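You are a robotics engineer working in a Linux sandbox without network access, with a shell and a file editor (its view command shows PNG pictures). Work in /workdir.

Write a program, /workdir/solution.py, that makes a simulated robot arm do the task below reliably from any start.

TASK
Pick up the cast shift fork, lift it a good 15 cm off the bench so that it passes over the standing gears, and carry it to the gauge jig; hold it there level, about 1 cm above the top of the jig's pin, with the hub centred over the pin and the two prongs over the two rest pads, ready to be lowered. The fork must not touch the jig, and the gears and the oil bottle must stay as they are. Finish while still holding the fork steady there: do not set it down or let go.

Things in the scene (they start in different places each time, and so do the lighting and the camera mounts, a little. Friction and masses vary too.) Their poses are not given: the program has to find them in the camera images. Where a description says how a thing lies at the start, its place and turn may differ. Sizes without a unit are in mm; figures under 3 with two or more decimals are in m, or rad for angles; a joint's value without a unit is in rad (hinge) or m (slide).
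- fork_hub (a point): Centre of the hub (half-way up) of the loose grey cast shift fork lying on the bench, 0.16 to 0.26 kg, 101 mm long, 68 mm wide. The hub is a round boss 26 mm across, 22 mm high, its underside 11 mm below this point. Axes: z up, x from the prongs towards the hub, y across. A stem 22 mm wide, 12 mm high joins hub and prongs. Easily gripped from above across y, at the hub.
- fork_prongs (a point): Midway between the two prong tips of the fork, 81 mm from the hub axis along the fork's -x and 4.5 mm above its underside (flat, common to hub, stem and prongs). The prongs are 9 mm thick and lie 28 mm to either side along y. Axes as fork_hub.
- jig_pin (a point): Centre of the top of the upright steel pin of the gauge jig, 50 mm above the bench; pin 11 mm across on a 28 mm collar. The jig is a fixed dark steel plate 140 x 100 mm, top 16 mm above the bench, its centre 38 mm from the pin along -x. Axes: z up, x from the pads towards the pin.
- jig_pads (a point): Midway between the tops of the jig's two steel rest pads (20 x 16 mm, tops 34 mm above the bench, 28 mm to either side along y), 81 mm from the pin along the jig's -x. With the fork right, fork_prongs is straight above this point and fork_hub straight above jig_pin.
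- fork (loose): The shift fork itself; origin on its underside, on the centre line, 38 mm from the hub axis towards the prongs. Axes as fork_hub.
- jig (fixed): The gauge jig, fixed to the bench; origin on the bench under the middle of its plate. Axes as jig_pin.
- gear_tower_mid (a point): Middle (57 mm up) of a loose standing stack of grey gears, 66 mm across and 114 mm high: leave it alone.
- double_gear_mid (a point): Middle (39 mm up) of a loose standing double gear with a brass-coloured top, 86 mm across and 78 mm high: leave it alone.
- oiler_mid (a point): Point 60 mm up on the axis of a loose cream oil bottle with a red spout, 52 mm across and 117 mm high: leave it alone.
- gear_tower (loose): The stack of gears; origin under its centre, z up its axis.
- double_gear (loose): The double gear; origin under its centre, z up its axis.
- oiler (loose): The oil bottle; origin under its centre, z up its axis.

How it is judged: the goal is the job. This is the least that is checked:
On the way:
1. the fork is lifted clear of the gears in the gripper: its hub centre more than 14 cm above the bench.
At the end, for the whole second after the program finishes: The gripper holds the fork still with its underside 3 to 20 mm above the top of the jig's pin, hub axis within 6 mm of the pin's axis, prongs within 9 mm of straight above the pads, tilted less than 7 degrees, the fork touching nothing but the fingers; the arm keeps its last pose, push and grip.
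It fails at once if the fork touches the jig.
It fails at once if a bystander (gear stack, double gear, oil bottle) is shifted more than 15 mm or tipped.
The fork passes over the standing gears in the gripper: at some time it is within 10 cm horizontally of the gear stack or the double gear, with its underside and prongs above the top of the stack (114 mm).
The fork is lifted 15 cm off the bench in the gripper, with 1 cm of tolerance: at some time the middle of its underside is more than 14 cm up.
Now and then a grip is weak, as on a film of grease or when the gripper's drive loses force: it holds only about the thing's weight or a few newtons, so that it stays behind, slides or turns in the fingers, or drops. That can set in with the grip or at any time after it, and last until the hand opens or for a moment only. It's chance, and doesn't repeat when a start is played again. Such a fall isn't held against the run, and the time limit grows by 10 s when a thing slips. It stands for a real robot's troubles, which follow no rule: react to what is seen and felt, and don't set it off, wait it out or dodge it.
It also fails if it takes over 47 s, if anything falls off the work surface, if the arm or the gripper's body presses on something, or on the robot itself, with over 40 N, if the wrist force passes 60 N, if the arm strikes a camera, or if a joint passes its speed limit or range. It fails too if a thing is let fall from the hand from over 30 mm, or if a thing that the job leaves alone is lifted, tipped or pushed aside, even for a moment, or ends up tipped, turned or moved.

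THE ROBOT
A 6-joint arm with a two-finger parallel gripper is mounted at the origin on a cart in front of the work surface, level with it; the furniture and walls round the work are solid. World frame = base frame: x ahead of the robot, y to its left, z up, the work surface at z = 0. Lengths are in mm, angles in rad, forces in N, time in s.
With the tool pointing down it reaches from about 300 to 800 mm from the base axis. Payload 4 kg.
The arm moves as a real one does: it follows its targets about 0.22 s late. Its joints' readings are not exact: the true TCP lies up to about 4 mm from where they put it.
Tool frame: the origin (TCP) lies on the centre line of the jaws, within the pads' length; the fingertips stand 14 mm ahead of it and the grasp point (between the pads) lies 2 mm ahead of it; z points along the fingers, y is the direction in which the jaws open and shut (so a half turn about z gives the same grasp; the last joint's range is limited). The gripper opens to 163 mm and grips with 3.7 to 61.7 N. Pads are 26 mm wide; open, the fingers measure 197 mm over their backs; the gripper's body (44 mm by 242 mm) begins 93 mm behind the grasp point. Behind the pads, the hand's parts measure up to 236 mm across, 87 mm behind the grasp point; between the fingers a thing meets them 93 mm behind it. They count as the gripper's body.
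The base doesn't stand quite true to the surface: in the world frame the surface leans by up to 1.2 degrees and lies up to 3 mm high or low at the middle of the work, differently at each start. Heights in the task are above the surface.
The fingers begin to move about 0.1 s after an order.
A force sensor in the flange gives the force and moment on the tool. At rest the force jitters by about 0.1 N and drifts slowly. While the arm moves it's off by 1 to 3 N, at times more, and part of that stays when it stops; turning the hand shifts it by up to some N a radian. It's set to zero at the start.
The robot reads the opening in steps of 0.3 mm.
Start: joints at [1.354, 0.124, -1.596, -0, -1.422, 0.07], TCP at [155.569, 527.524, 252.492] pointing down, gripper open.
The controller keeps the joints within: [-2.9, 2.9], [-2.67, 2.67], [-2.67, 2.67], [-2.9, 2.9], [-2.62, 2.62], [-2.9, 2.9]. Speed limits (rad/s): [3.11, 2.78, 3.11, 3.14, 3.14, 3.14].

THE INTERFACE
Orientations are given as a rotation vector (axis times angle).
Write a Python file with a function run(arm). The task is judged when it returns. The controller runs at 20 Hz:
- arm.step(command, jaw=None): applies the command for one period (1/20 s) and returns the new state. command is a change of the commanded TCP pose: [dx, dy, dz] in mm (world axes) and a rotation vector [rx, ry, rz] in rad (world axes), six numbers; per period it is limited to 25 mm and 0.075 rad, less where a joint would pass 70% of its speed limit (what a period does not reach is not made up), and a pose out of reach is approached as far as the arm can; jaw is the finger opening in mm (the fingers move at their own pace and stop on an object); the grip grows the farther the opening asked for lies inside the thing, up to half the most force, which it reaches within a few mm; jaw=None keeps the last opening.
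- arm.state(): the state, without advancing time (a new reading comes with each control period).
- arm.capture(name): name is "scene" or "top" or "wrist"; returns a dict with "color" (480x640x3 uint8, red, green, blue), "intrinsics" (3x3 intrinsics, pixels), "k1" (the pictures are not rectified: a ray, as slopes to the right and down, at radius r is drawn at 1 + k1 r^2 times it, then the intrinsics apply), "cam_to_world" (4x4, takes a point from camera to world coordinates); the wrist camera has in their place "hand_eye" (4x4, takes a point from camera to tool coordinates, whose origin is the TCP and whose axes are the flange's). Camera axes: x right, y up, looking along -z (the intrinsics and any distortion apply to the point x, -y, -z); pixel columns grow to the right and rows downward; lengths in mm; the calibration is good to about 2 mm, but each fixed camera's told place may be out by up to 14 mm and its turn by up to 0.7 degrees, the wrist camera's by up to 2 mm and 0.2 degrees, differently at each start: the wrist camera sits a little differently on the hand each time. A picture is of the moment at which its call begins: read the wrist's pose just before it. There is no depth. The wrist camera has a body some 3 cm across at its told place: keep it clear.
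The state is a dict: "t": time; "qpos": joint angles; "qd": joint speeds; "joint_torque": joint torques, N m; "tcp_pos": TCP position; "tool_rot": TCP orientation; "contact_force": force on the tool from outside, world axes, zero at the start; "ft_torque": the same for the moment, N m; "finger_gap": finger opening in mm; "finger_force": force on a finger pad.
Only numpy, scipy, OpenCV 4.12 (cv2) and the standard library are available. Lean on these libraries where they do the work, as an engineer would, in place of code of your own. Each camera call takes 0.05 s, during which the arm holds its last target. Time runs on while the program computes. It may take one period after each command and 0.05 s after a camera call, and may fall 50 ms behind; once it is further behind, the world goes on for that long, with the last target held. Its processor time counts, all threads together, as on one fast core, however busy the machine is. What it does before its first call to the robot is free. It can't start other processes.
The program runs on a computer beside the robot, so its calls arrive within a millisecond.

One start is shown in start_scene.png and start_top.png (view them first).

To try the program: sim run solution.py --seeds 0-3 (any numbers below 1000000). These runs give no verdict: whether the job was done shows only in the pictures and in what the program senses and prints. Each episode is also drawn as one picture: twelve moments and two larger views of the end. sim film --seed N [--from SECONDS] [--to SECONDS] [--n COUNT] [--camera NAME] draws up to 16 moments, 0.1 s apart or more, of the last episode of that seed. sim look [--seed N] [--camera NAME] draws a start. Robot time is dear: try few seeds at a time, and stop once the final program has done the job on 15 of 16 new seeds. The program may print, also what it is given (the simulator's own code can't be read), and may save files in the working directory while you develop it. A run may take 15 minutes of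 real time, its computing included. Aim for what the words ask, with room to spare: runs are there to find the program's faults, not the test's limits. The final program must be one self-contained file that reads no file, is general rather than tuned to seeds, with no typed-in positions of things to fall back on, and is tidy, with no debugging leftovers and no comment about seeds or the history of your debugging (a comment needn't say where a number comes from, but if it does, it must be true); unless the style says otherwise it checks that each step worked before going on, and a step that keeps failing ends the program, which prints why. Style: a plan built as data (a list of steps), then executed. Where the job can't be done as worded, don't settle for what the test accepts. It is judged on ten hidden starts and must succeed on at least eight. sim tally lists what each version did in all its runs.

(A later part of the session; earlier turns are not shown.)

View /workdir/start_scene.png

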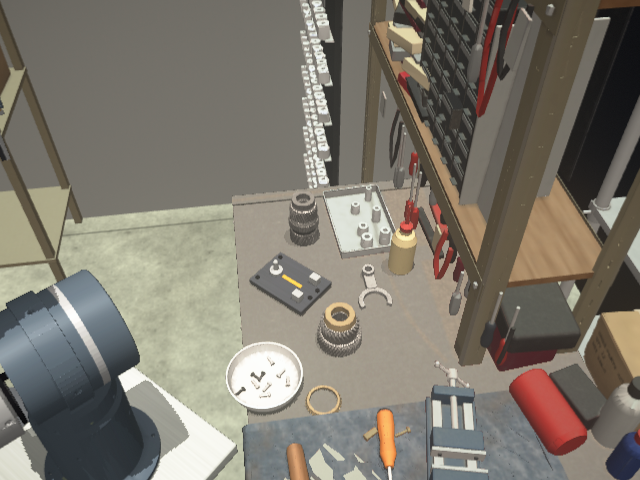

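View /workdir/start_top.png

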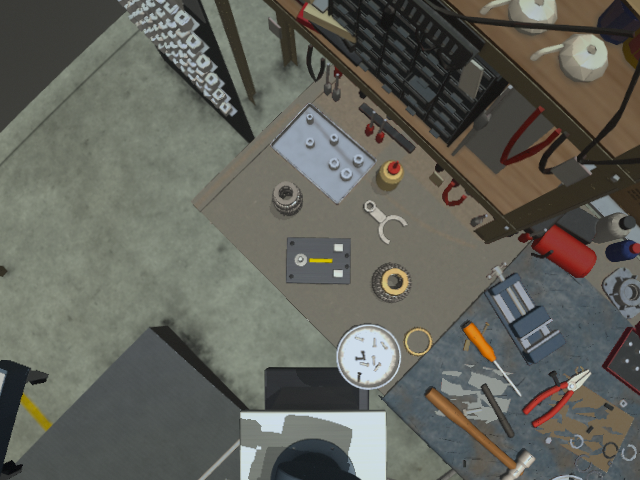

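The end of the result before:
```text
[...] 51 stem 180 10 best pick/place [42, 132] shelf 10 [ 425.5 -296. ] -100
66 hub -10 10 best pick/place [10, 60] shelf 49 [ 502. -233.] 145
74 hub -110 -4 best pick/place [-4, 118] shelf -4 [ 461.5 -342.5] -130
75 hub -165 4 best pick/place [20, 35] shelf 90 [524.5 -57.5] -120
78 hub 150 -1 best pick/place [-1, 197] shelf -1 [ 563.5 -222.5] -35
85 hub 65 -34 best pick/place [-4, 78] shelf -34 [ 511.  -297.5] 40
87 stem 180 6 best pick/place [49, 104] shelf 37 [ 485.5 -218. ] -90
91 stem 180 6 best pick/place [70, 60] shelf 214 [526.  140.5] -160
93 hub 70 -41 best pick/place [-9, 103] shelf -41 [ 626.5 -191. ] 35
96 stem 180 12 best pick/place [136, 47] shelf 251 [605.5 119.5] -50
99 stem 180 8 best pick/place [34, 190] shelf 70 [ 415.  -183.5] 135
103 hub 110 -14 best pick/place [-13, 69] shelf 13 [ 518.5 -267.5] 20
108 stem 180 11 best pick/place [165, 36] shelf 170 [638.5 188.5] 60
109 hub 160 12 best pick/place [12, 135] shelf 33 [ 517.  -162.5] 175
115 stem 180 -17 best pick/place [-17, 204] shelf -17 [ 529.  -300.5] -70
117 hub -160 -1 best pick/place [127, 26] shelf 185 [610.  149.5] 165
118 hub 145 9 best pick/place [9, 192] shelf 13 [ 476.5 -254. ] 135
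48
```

```bash
cd /workdir; cat > dbg_tail.py <<'E'

import pickle, os
np.set_printoptions(precision=1,suppress=True,linewidth=170)
LOG=[];_fit=fit;ARM=[None]
def P6(m): return np.r_[m[:3,3],Rotation.from_matrix(m[:3,:3]).as_euler('ZYX',degrees=True)]
def fit(view,outline,guess,*a,**k):
    p,s=_fit(view,outline,guess,*a,**k);st=ARM[0].state()
    n='fork' if outline is FORK_OUTLINE else 'jig' if outline is JIG_OUTLINE else 'tips'
    print(f"  {st['t']:.1f} {n} {P6(p if p[2,2]>0 else POINT_DOWN@p)} sup {s:.2f} gap {st['finger_gap']:.1f} F {st['finger_force']:.1f} fz {st['contact_force'][2]:.1f} z {st['tcp_pos'][2]:.1f}")
    LOG.append((f"{st['t']:.1f} {n} {s:.2f}",view.color.astype('u1'),view.project(transform(p,outline[:,:3])),view.unhidden))
    return p,s
_cg=choose_grip
def choose_grip(*a,**k):
    g,r=_cg(*a,**k);print('  grip',g.name,round(np.degrees(yaw_of(g.tool_on_fork))),round(r));return g,r
class Rec:
    def __init__(s,a): s.a=a;s.S=[];s.C=[]
    def state(s): return s.a.state()
    def step(s,*a): r=s.a.step(*a);s.S.append(r);return r
    def capture(s,n): st=s.a.state();c=s.a.capture(n);s.C.append((n,st,c));return c
def run(arm):
    cv2.setNumThreads(1);arm=Rec(arm);ARM[0]=arm;job=Job(arm)
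    try:
        execute(PLAN,job)
        if job.held is not None:
            p,s=fit(job.robot.wrist_view(),JIG_OUTLINE,job.jig,1.5,.01,.003);print('  jig recheck',P6(inverse(job.jig)@p))
        arm.capture('scene');arm.capture('top')
    finally:
        tag='%d'%(arm.C[0][2]['cam_to_world'][2,3]*1000%100000);print('  tag',tag)
        pickle.dump((LOG,arm.S,arm.C),open(f'data/run_{tag}.pk','wb'))
E
cat > show.py <<'E'
import pickle,sys,cv2,numpy as np
T=[]
for a in sys.argv[1:]:
    tag,*sel=a.split(':');L=pickle.load(open(f'data/run_{tag}.pk','rb'))[0]
    if sel:L=[L[int(i)] for i in sel[0].split(',')]
    for n,im,U,m in L:
        im=im[...,::-1].copy();im[cv2.Canny(m*255,50,100)>0]=(255,0,0)
        for u in U:cv2.circle(im,tuple(map(round,u)),1,(0,0,255),-1)
        im=im[40:480,50:530].copy();T.append(cv2.putText(im,tag+' '+n,(5,20),0,.6,(0,255,255),2))
while len(T)%4:T.append(0*T[0])
cv2.imwrite('m.png',np.vstack([np.hstack(T[i:i+4]) for i in range(0,len(T),4)]))
E
cat solution.py dbg_tail.py > dbg.py; sim run dbg.py --seeds 1-3
```

```text
seed 1: ran (40.35 s, 0.95 s of it while the program computed)
  peaks (forces smoothed over 0.04 s; joint_speed as a share of its limit): {'wrist_N': 8.23, 'joint_speed': 0.4}
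  printed:
      grip hub 120 39
      4.5 tips [-1.9 -1.3 -1.3 -0.   0.   0. ] sup 0.90 gap 163.1 F 0.0 fz -0.4 z 220.9
      4.5 jig [625.6 139.2  -7.5 118.3  -0.6   0.4] sup 0.99 gap 163.1 F 0.0 fz -0.5 z 220.9
      grip hub 120 39
      6.2 jig [625.1 139.   -7.6 118.3  -0.5   0.4] sup 0.98 gap 163.1 F 0.0 fz -0.0 z 138.6
      grip hub 120 39
      12.0 fork [ 545.7 -200.    -3.1   18.    -0.     0.3] sup 0.97 gap 163.1 F 0.0 fz -0.0 z 218.6
      grip hub 120 42
      13.8 fork [ 545.2 -199.9   -3.7   17.9    0.5    0.4] sup 0.95 gap 163.1 F 0.0 fz -0.7 z 107.4
      17.6 fork [   1.3   -0.1  -27.1 -121.4    0.7    0.5] sup 0.82 gap 25.0 F 16.9 fz 6.4 z 23.5
    18.6 s: lift_off failed: the grip is weak or empty
      21.4 fork [ 538.8 -211.5   -2.8    7.4    0.     0.3] sup 0.98 gap 163.1 F 0.0 fz -0.2 z 220.5
      grip hub 130 38
      22.2 fork [ 538.7 -211.6   -3.4    7.3    0.3    0.5] sup 0.99 gap 163.1 F 0.0 fz 0.2 z 220.7
      grip hub 130 38
      24.1 fork [ 538.2 -211.3   -3.2    7.3    0.4    0.3] sup 0.97 gap 163.1 F 0.0 fz -0.1 z 106.9
      27.9 fork [   0.8   -0.2  -26.9 -130.7    0.4   -0.1] sup 0.95 gap 24.5 F 30.9 fz 3.3 z 23.6
      28.9 fork [   0.4   -0.2  -27.1 -130.6   -0.3   -0.5] sup 0.80 gap 24.5 F 30.8 fz -2.4 z 37.5
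      30.7 fork [   0.4   -0.4  -27.  -130.5   -0.7   -0.5] sup 0.57 gap 24.5 F 30.8 fz -2.2 z 221.6
      36.3 fork [   0.5   -0.6  -26.7 -130.3   -1.1   -0.5] sup 0.85 gap 24.5 F 30.8 fz -1.5 z 222.6
      37.8 fork [   0.4   -0.3  -27.  -130.4   -0.7   -0.8] sup 0.93 gap 24.5 F 30.8 fz -1.8 z 106.4
      38.9 fork [   0.5   -0.4  -26.6 -130.3   -0.9   -0.8] sup 0.96 gap 24.5 F 30.8 fz -1.6 z 79.9
    holding the fork by the hub, 10.5 mm above the pin: hub off by 0.5 mm, prongs by 0.3 mm
      39.0 jig [624.9 138.8  -7.5 118.4  -0.6   0.4] sup 0.70 gap 24.5 F 30.8 fz -1.2 z 79.9
      jig recheck [-0.1  0.3  0.   0.  -0.1  0.1]
      tag 67794
seed 2: stopped at 47.00 s: out of time (47.0 s, 1.03 s of it while the program computed)
  peaks (forces smoothed over 0.04 s; joint_speed as a share of its limit): {'wrist_N': 2.7, 'joint_speed': 0.38}
  printed:
      grip hub -160 23
      4.2 tips [-2.5  0.5 -0.9  0.   0.  -0. ] sup 1.00 gap 163.1 F 0.0 fz 0.4 z 220.3
      4.2 jig [ 518.8 -204.6   -8.6   78.9   -0.     0.1] sup 0.99 gap 163.1 F 0.0 fz 0.5 z 220.3
      grip hub -160 21
      5.8 jig [ 518.5 -204.4   -8.8   78.9   -0.5    0.1] sup 0.94 gap 163.1 F 0.0 fz 0.8 z 137.5
      grip hub -160 21
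      10.8 fork [588.5  15.8  -4.8 -42.6   0.    0.1] sup 1.00 gap 163.1 F 0.0 fz -0.1 z 218.6
      grip hub -160 21
      12.6 fork [587.9  15.7  -3.5 -42.6  -0.5  -0. ] sup 0.99 gap 163.1 F 0.0 fz 0.3 z 105.8
      16.4 fork [  0.4  -0.2 -26.6 159.9  -0.5  -0.2] sup 0.98 gap 24.2 F 30.9 fz 2.3 z 23.2
      17.4 fork [ -0.2  -0.1 -26.6 159.9  -2.4   0.4] sup 1.00 gap 24.2 F 30.8 fz -2.6 z 37.1
      19.2 fork [ -0.7  -0.8 -26.4 160.2  -3.3   2.1] sup 0.90 gap 24.2 F 30.8 fz -2.6 z 221.1
      24.0 fork [ -0.5  -0.3 -26.9 160.1  -2.4   0.9] sup 0.53 gap 24.2 F 30.8 fz -1.6 z 222.5
    24.0 s: carry failed: the fork is not seen where it was in the fingers (53%)
      33.9 fork [588.6  15.4  -4.4 -42.7  -0.1  -0.1] sup 1.00 gap 163.1 F 0.0 fz -0.1 z 219.6
      grip hub -160 21
      34.7 fork [588.6  15.4  -4.3 -42.7  -0.   -0.1] sup 1.00 gap 163.1 F 0.0 fz -0.5 z 220.5
      grip hub -160 21
      36.5 fork [588.1  15.2  -3.7 -42.7  -0.4   0. ] sup 1.00 gap 163.1 F 0.0 fz 0.5 z 105.3
      40.3 fork [  0.2  -0.2 -26.2 160.   -0.5   0.1] sup 0.99 gap 24.2 F 30.8 fz 1.3 z 22.8
      41.3 fork [ -0.3  -0.1 -26.2 159.9  -2.2   0.3] sup 1.00 gap 24.2 F 30.8 fz -2.2 z 36.7
      43.0 fork [ -0.7  -0.7 -25.8 160.2  -3.4   2. ] sup 0.89 gap 24.2 F 30.8 fz -2.4 z 220.7
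      tag 2470
seed 3: ran (24.33 s, 0.68 s of it while the program computed)
  peaks (forces smoothed over 0.04 s; joint_speed as a share of its limit): {'wrist_N': 16.52, 'joint_speed': 0.4}
  printed:
      grip stem 180 21
      4.0 tips [-0.9  0.1 -1.9 -0.  -0.   0. ] sup 1.00 gap 163.1 F 0.0 fz -0.7 z 220.9
      4.0 jig [604.1 123.4  -6.4 101.4  -0.   -0.7] sup 0.97 gap 163.1 F 0.0 fz -0.8 z 220.9
      grip stem 180 17
      5.7 jig [603.7 123.3  -6.4 101.4  -0.5  -0.7] sup 0.93 gap 163.1 F 0.0 fz -0.3 z 139.4
      grip stem 180 17
      9.1 fork [ 410.3 -250.2   -8.6  177.9   -0.1   -0.3] sup 0.93 gap 163.1 F 0.0 fz -0.8 z 218.8
      grip stem 180 15
      10.9 fork [ 409.8 -250.4   -9.6  178.     0.5   -0.5] sup 0.78 gap 163.1 F 0.0 fz -0.0 z 101.9
      14.8 fork [ -26.5   -0.5  -16.  -179.7    0.6    0.4] sup 0.77 gap 21.4 F 36.3 fz 10.7 z 6.2
      15.8 fork [ -26.5   -0.6  -15.8 -179.6    0.6    0.4] sup 0.77 gap 21.4 F 30.7 fz -3.2 z 19.9
      17.4 fork [ -26.3   -0.3  -15.5 -179.9    0.4   -0.6] sup 0.69 gap 21.4 F 30.7 fz -3.2 z 174.2
      20.4 fork [-26.3  -0.  -15.8 179.8   0.7  -0.3] sup 0.72 gap 21.4 F 30.7 fz -3.2 z 176.0
      21.7 fork [-26.6  -0.1 -16.1 179.9   0.4  -0.4] sup 0.76 gap 21.4 F 30.7 fz -2.4 z 95.8
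      22.9 fork [-26.6  -0.1 -16.1 180.    0.5  -0.3] sup 0.86 gap 21.4 F 30.7 fz -2.9 z 69.9
    holding the fork by the stem, 10.3 mm above the pin: hub off by 0.9 mm, prongs by 1.0 mm
      22.9 jig [603.2 122.9  -4.7 101.4  -0.4  -0.7] sup 0.65 gap 21.4 F 30.7 fz -2.9 z 69.9
      jig recheck [-0.2  0.5  1.7  0.   0.1 -0. ]
      tag 91766
seed 1 drawn, picture: /workdir/pics/film_5_1.png
seed 2 drawn, picture: /workdir/pics/film_5_2.png
seed 3 drawn, picture: /workdir/pics/film_5_3.png
3 run
```

```bash
cd /workdir; python3 show.py 67794:2,4,5,9,11,14 2470:5,7,8 91766:3,4,5,7,8,10,11; python3 -c "
import pickle,numpy as np
np.set_printoptions(precision=1,suppress=True)
for tag,a,b in (('67794',15.9,19.5),('91766',13.2,15.3)):
  for s in pickle.load(open(f'data/run_{tag}.pk','rb'))[1]:
    if a<s['t']<b:print(round(s['t'],2),s['tcp_pos'],s['contact_force'],round(s['finger_gap'],1),round(s['finger_force'],1))"
```

View /workdir/m.png

View /workdir/pics/film_5_1.png

```text
15.94 [ 545.2 -200.4   48.2] [1.8 5.5 0.1] 42.1 0.0
15.99 [ 545.2 -200.4   48. ] [1.6 5.3 0. ] 42.1 0.0
16.04 [ 545.1 -200.4   47.8] [ 1.3  5.4 -0.1] 42.1 0.0
16.09 [ 545.  -200.4   47.5] [1.3 4.9 0.1] 42.1 0.0
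16.14 [ 545.  -200.4   47.2] [1.5 5.  0.1] 42.1 0.0
16.19 [ 545.  -200.4   46.7] [1.6 5.2 0.3] 42.1 0.0
16.24 [ 545.  -200.4   46. ] [1.8 6.  0.5] 42.1 0.0
16.29 [ 545.  -200.3   45.2] [2.1 5.8 0.6] 42.1 0.0
16.34 [ 544.9 -200.3   44. ] [2.  5.2 0.5] 42.1 0.0
16.39 [ 544.9 -200.3   42.6] [2.2 5.5 0.2] 42.1 0.0
16.44 [ 544.9 -200.3   41. ] [2.  5.7 0.5] 42.1 0.0
16.49 [ 544.8 -200.3   39. ] [1.7 5.5 0.2] 42.1 0.0
16.54 [ 544.8 -200.3   36.9] [1.6 5.4 0.3] 42.1 0.0
16.59 [ 544.7 -200.3   34.7] [1.9 5.8 0.2] 42.1 0.0
16.64 [ 544.5 -200.2   32.5] [2.5 5.4 0.4] 42.1 0.0
16.69 [ 544.5 -200.2   30.4] [2.6 4.9 0.5] 42.1 0.0
16.74 [ 544.4 -200.2   28.6] [2.2 6.1 0.4] 42.1 0.0
16.79 [ 544.4 -200.2   27. ] [ 2.1  5.2 -0. ] 42.1 0.0
16.84 [ 544.4 -200.2   25.7] [ 2.4  5.7 -0.3] 42.1 0.0
16.89 [ 544.4 -200.2   24.8] [2.6 5.4 0.1] 42.1 0.0
16.94 [ 544.5 -200.2   24. ] [2.2 5.4 0.6] 42.1 0.0
16.99 [ 544.5 -200.2   23.6] [1.3 5.5 2.4] 42.1 1.2
17.04 [ 544.5 -200.2   23.5] [1.  5.6 7.6] 42.1 3.7
17.09 [ 544.6 -200.2   23.4] [0.3 5.9 8.1] 42.1 3.9
17.14 [ 544.6 -200.2   23.4] [0.3 6.  8. ] 42.1 3.9
17.19 [ 544.7 -200.3   23.4] [0.2 6.3 8. ] 42.1 4.0
17.24 [ 544.7 -200.3   23.5] [0.3 6.1 8.2] 42.1 4.0
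17.29 [ 544.9 -200.3   23.5] [0.9 3.9 7.5] 37.7 3.6
17.34 [ 545.2 -200.4   23.5] [2.9 5.3 5.4] 30.0 6.5
17.39 [ 545.4 -200.5   23.5] [1.5 3.9 7.1] 24.5 30.9
17.44 [ 545.4 -200.5   23.5] [1.5 4.3 7.3] 24.5 30.7
17.49 [ 545.4 -200.5   23.5] [1.7 4.3 7.3] 24.5 30.7
17.54 [ 545.4 -200.5   23.5] [2.7 5.5 6.5] 24.8 20.3
17.64 [ 545.4 -200.5   23.5] [2.9 5.7 6.3] 25.0 16.4
17.69 [ 545.4 -200.5   23.5] [3.  5.9 6.2] 25.0 16.3
17.74 [ 545.4 -200.5   23.5] [3.  5.9 6.3] 25.0 16.2
17.79 [ 545.4 -200.5   23.5] [2.9 5.7 6.3] 25.0 16.2
17.84 [ 545.4 -200.5   23.5] [2.8 5.9 6.3] 25.0 16.2
17.89 [ 545.4 -200.5   23.5] [2.7 5.7 6.5] 25.0 16.2
17.94 [ 545.3 -200.5   23.5] [3.5 5.4 2.4] 25.0 15.1
17.99 [ 544.7 -200.3   23.9] [ 2.1  5.4 -1.6] 24.8 15.6
18.04 [ 544.  -200.1   24.7] [ 2.1  5.9 -1.9] 24.8 16.2
18.09 [ 543.7 -200.    26.2] [ 2.7  4.9 -1.6] 24.8 16.2
18.14 [ 543.6 -199.9   28. ] [ 2.6  5.  -1.5] 24.8 16.2
18.19 [ 543.5 -199.9   29.8] [ 2.7  5.2 -0.6] 24.8 16.2
18.24 [ 543.5 -199.9   31.6] [ 2.7  5.5 -0.7] 24.5 16.2
18.29 [ 543.6 -200.    33.1] [ 2.4  5.3 -1.8] 24.2 16.2
18.34 [ 543.9 -200.    34.4] [ 2.3  5.7 -0.9] 23.4 16.2
18.39 [ 544.6 -200.1   35.6] [ 2.6  5.8 -0.3] 9.1 0.0
18.44 [ 545.  -200.3   36.4] [1.6 5.7 0.2] 3.0 0.0
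18.49 [ 545.2 -200.3   36.9] [1.5 5.5 0. ] 1.1 0.0
18.54 [ 545.3 -200.3   37. ] [ 1.7  5.4 -0. ] 0.6 0.0
18.59 [ 545.3 -200.2   37. ] [ 1.8  5.6 -0.5] 0.6 0.0
18.64 [ 545.2 -200.1   37. ] [ 2.1  5.3 -0.2] 0.6 0.0
18.69 [ 545.2 -200.1   37.1] [ 2.3  5.3 -0.5] 0.6 0.0
18.74 [ 545.2 -200.1   37.1] [ 2.   5.3 -0.3] 4.7 0.0
18.79 [ 545.3 -200.1   37.1] [ 2.   5.2 -0.4] 12.7 0.0
18.84 [ 545.3 -200.1   37.2] [ 2.   5.4 -0.4] 21.7 0.0
18.89 [ 545.4 -200.1   37.3] [ 2.   5.  -0.2] 31.4 0.0
18.94 [ 545.4 -200.2   37.4] [ 2.1  4.8 -0.2] 38.2 0.0
18.99 [ 545.5 -200.2   37.5] [ 2.3  5.  -0.3] 40.7 0.0
19.04 [ 545.5 -200.2   37.5] [ 2.2  4.7 -0.4] 41.5 0.0
19.09 [ 545.5 -200.2   37.6] [ 2.2  4.7 -0.2] 41.8 0.0
19.14 [ 545.5 -200.2   37.6] [ 2.3  4.8 -0.1] 42.1 0.0
19.19 [ 545.5 -200.2   37.6] [ 2.3  4.9 -0.3] 42.1 0.0
19.24 [ 545.5 -200.2   37.6] [ 2.2  5.  -0.3] 42.1 0.0
19.29 [ 545.5 -200.1   37.6] [ 2.5  4.9 -0.8] 42.1 0.0
19.34 [ 545.3 -199.9   38. ] [ 2.3  5.2 -1. ] 42.1 0.0
19.39 [ 545.  -199.8   39.1] [ 2.9  4.3 -1.2] 42.1 0.0
19.44 [ 544.7 -199.6   41.6] [ 2.4  4.8 -0.9] 42.1 0.0
19.49 [ 544.5 -199.5   45.8] [ 1.8  5.3 -0.7] 42.1 0.0
13.23 [ 435.6 -251.8   30.9] [-0.  -2.3 -0.7] 42.1 0.0
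13.28 [ 435.6 -251.7   30.7] [-0.1 -2.6 -0.5] 42.1 0.0
13.33 [ 435.6 -251.7   30.4] [-0.3 -2.  -0.5] 42.1 0.0
13.38 [ 435.6 -251.6   29.9] [ 0.6 -2.3 -0.4] 42.1 0.0
13.43 [ 435.6 -251.6   29.3] [ 0.6 -2.3 -0.4] 42.1 0.0
13.48 [ 435.6 -251.6   28.4] [ 0.7 -2.1 -0.2] 42.1 0.0
13.53 [ 435.6 -251.5   27.3] [-0.1 -2.1 -1.1] 42.1 0.0
13.58 [ 435.5 -251.5   25.9] [-0.1 -2.2 -1.8] 42.1 0.0
13.63 [ 435.5 -251.4   24.2] [ 0.4 -2.  -0.5] 42.1 0.0
13.68 [ 435.5 -251.3   22.3] [ 0.2 -2.2  0. ] 42.1 0.0
13.73 [ 435.4 -251.3   20.1] [-0.2 -2.9 -0.6] 42.1 0.0
13.78 [ 435.3 -251.2   17.9] [-0.3 -2.9  0.9] 42.1 0.0
13.83 [ 435.2 -251.1   15.7] [ 1.  -2.3 -0.2] 42.1 0.0
13.88 [ 435.1 -251.    13.6] [-0.1 -2.5 -0.3] 42.1 0.0
13.93 [ 435.1 -250.8   11.7] [-0.3 -1.8 -0.3] 42.1 0.0
13.98 [ 435.1 -250.7   10.2] [-0.5 -1.8 -0.5] 42.1 0.0
14.03 [ 435.2 -250.6    8.9] [-0.7 -1.6 -0.3] 42.1 0.0
14.08 [ 435.3 -250.5    7.9] [-0.7 -1.5 -0.5] 42.1 0.0
14.13 [ 435.4 -250.5    7.1] [-0.5 -1.7 -0.7] 42.1 0.0
14.18 [ 435.5 -250.4    6.6] [-0.2 -1.7 -0.4] 42.1 0.0
14.23 [ 435.5 -250.4    6.4] [-1.2 -1.7  5.3] 42.1 2.9
14.28 [ 435.5 -250.4    6.4] [-1.3 -1.8  7.6] 42.1 4.0
14.33 [ 435.5 -250.4    6.4] [-2.4 -1.2  8.4] 42.1 4.3
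14.38 [ 435.5 -250.4    6.4] [-2.1 -1.4  8.1] 42.1 4.3
14.43 [ 435.5 -250.4    6.4] [-2.  -1.3  8.3] 42.1 4.3
14.48 [ 435.7 -249.6    6.3] [-2.5 11.2 13.6] 38.0 7.3
14.53 [ 436.1 -249.1    6.2] [-0.4  7.7 12.2] 30.0 6.3
14.58 [ 436.2 -249.     6.2] [-1.7  3.8 12.2] 21.4 37.5
14.63 [ 436.2 -249.1    6.2] [-3.4  0.3 10.9] 21.4 36.3
14.68 [ 436.2 -249.1    6.2] [-3.4  0.5 10.8] 21.4 36.3
14.73 [ 436.2 -249.1    6.2] [-3.4  0.5 10.8] 21.4 36.3
14.83 [ 436.2 -249.1    6.2] [-3.7  0.4 10.8] 21.4 36.3
14.88 [ 436.2 -249.1    6.2] [-3.6  0.5 10.7] 21.4 36.3
14.93 [ 436.2 -249.1    6.2] [-3.4  0.4 10.8] 21.4 36.3
14.98 [ 436.2 -249.1    6.2] [-3.3  0.3 10.8] 21.4 36.3
15.03 [ 436.2 -249.1    6.2] [-3.4  0.5 10.6] 21.4 36.3
15.08 [ 436.2 -249.1    6.3] [-3.2  0.   8.7] 21.4 35.7
15.13 [ 436.2 -249.1    6.4] [-0.6 -1.7 -2.8] 21.4 31.0
15.18 [ 436. -249.    7.] [ 0.4 -1.7 -2.9] 21.4 30.7
15.23 [ 435.4 -248.7    8.1] [-0.7 -2.5 -3.3] 21.4 30.7
15.28 [ 435.1 -248.6    9.6] [-0.4 -2.2 -3.6] 21.4 30.7
```

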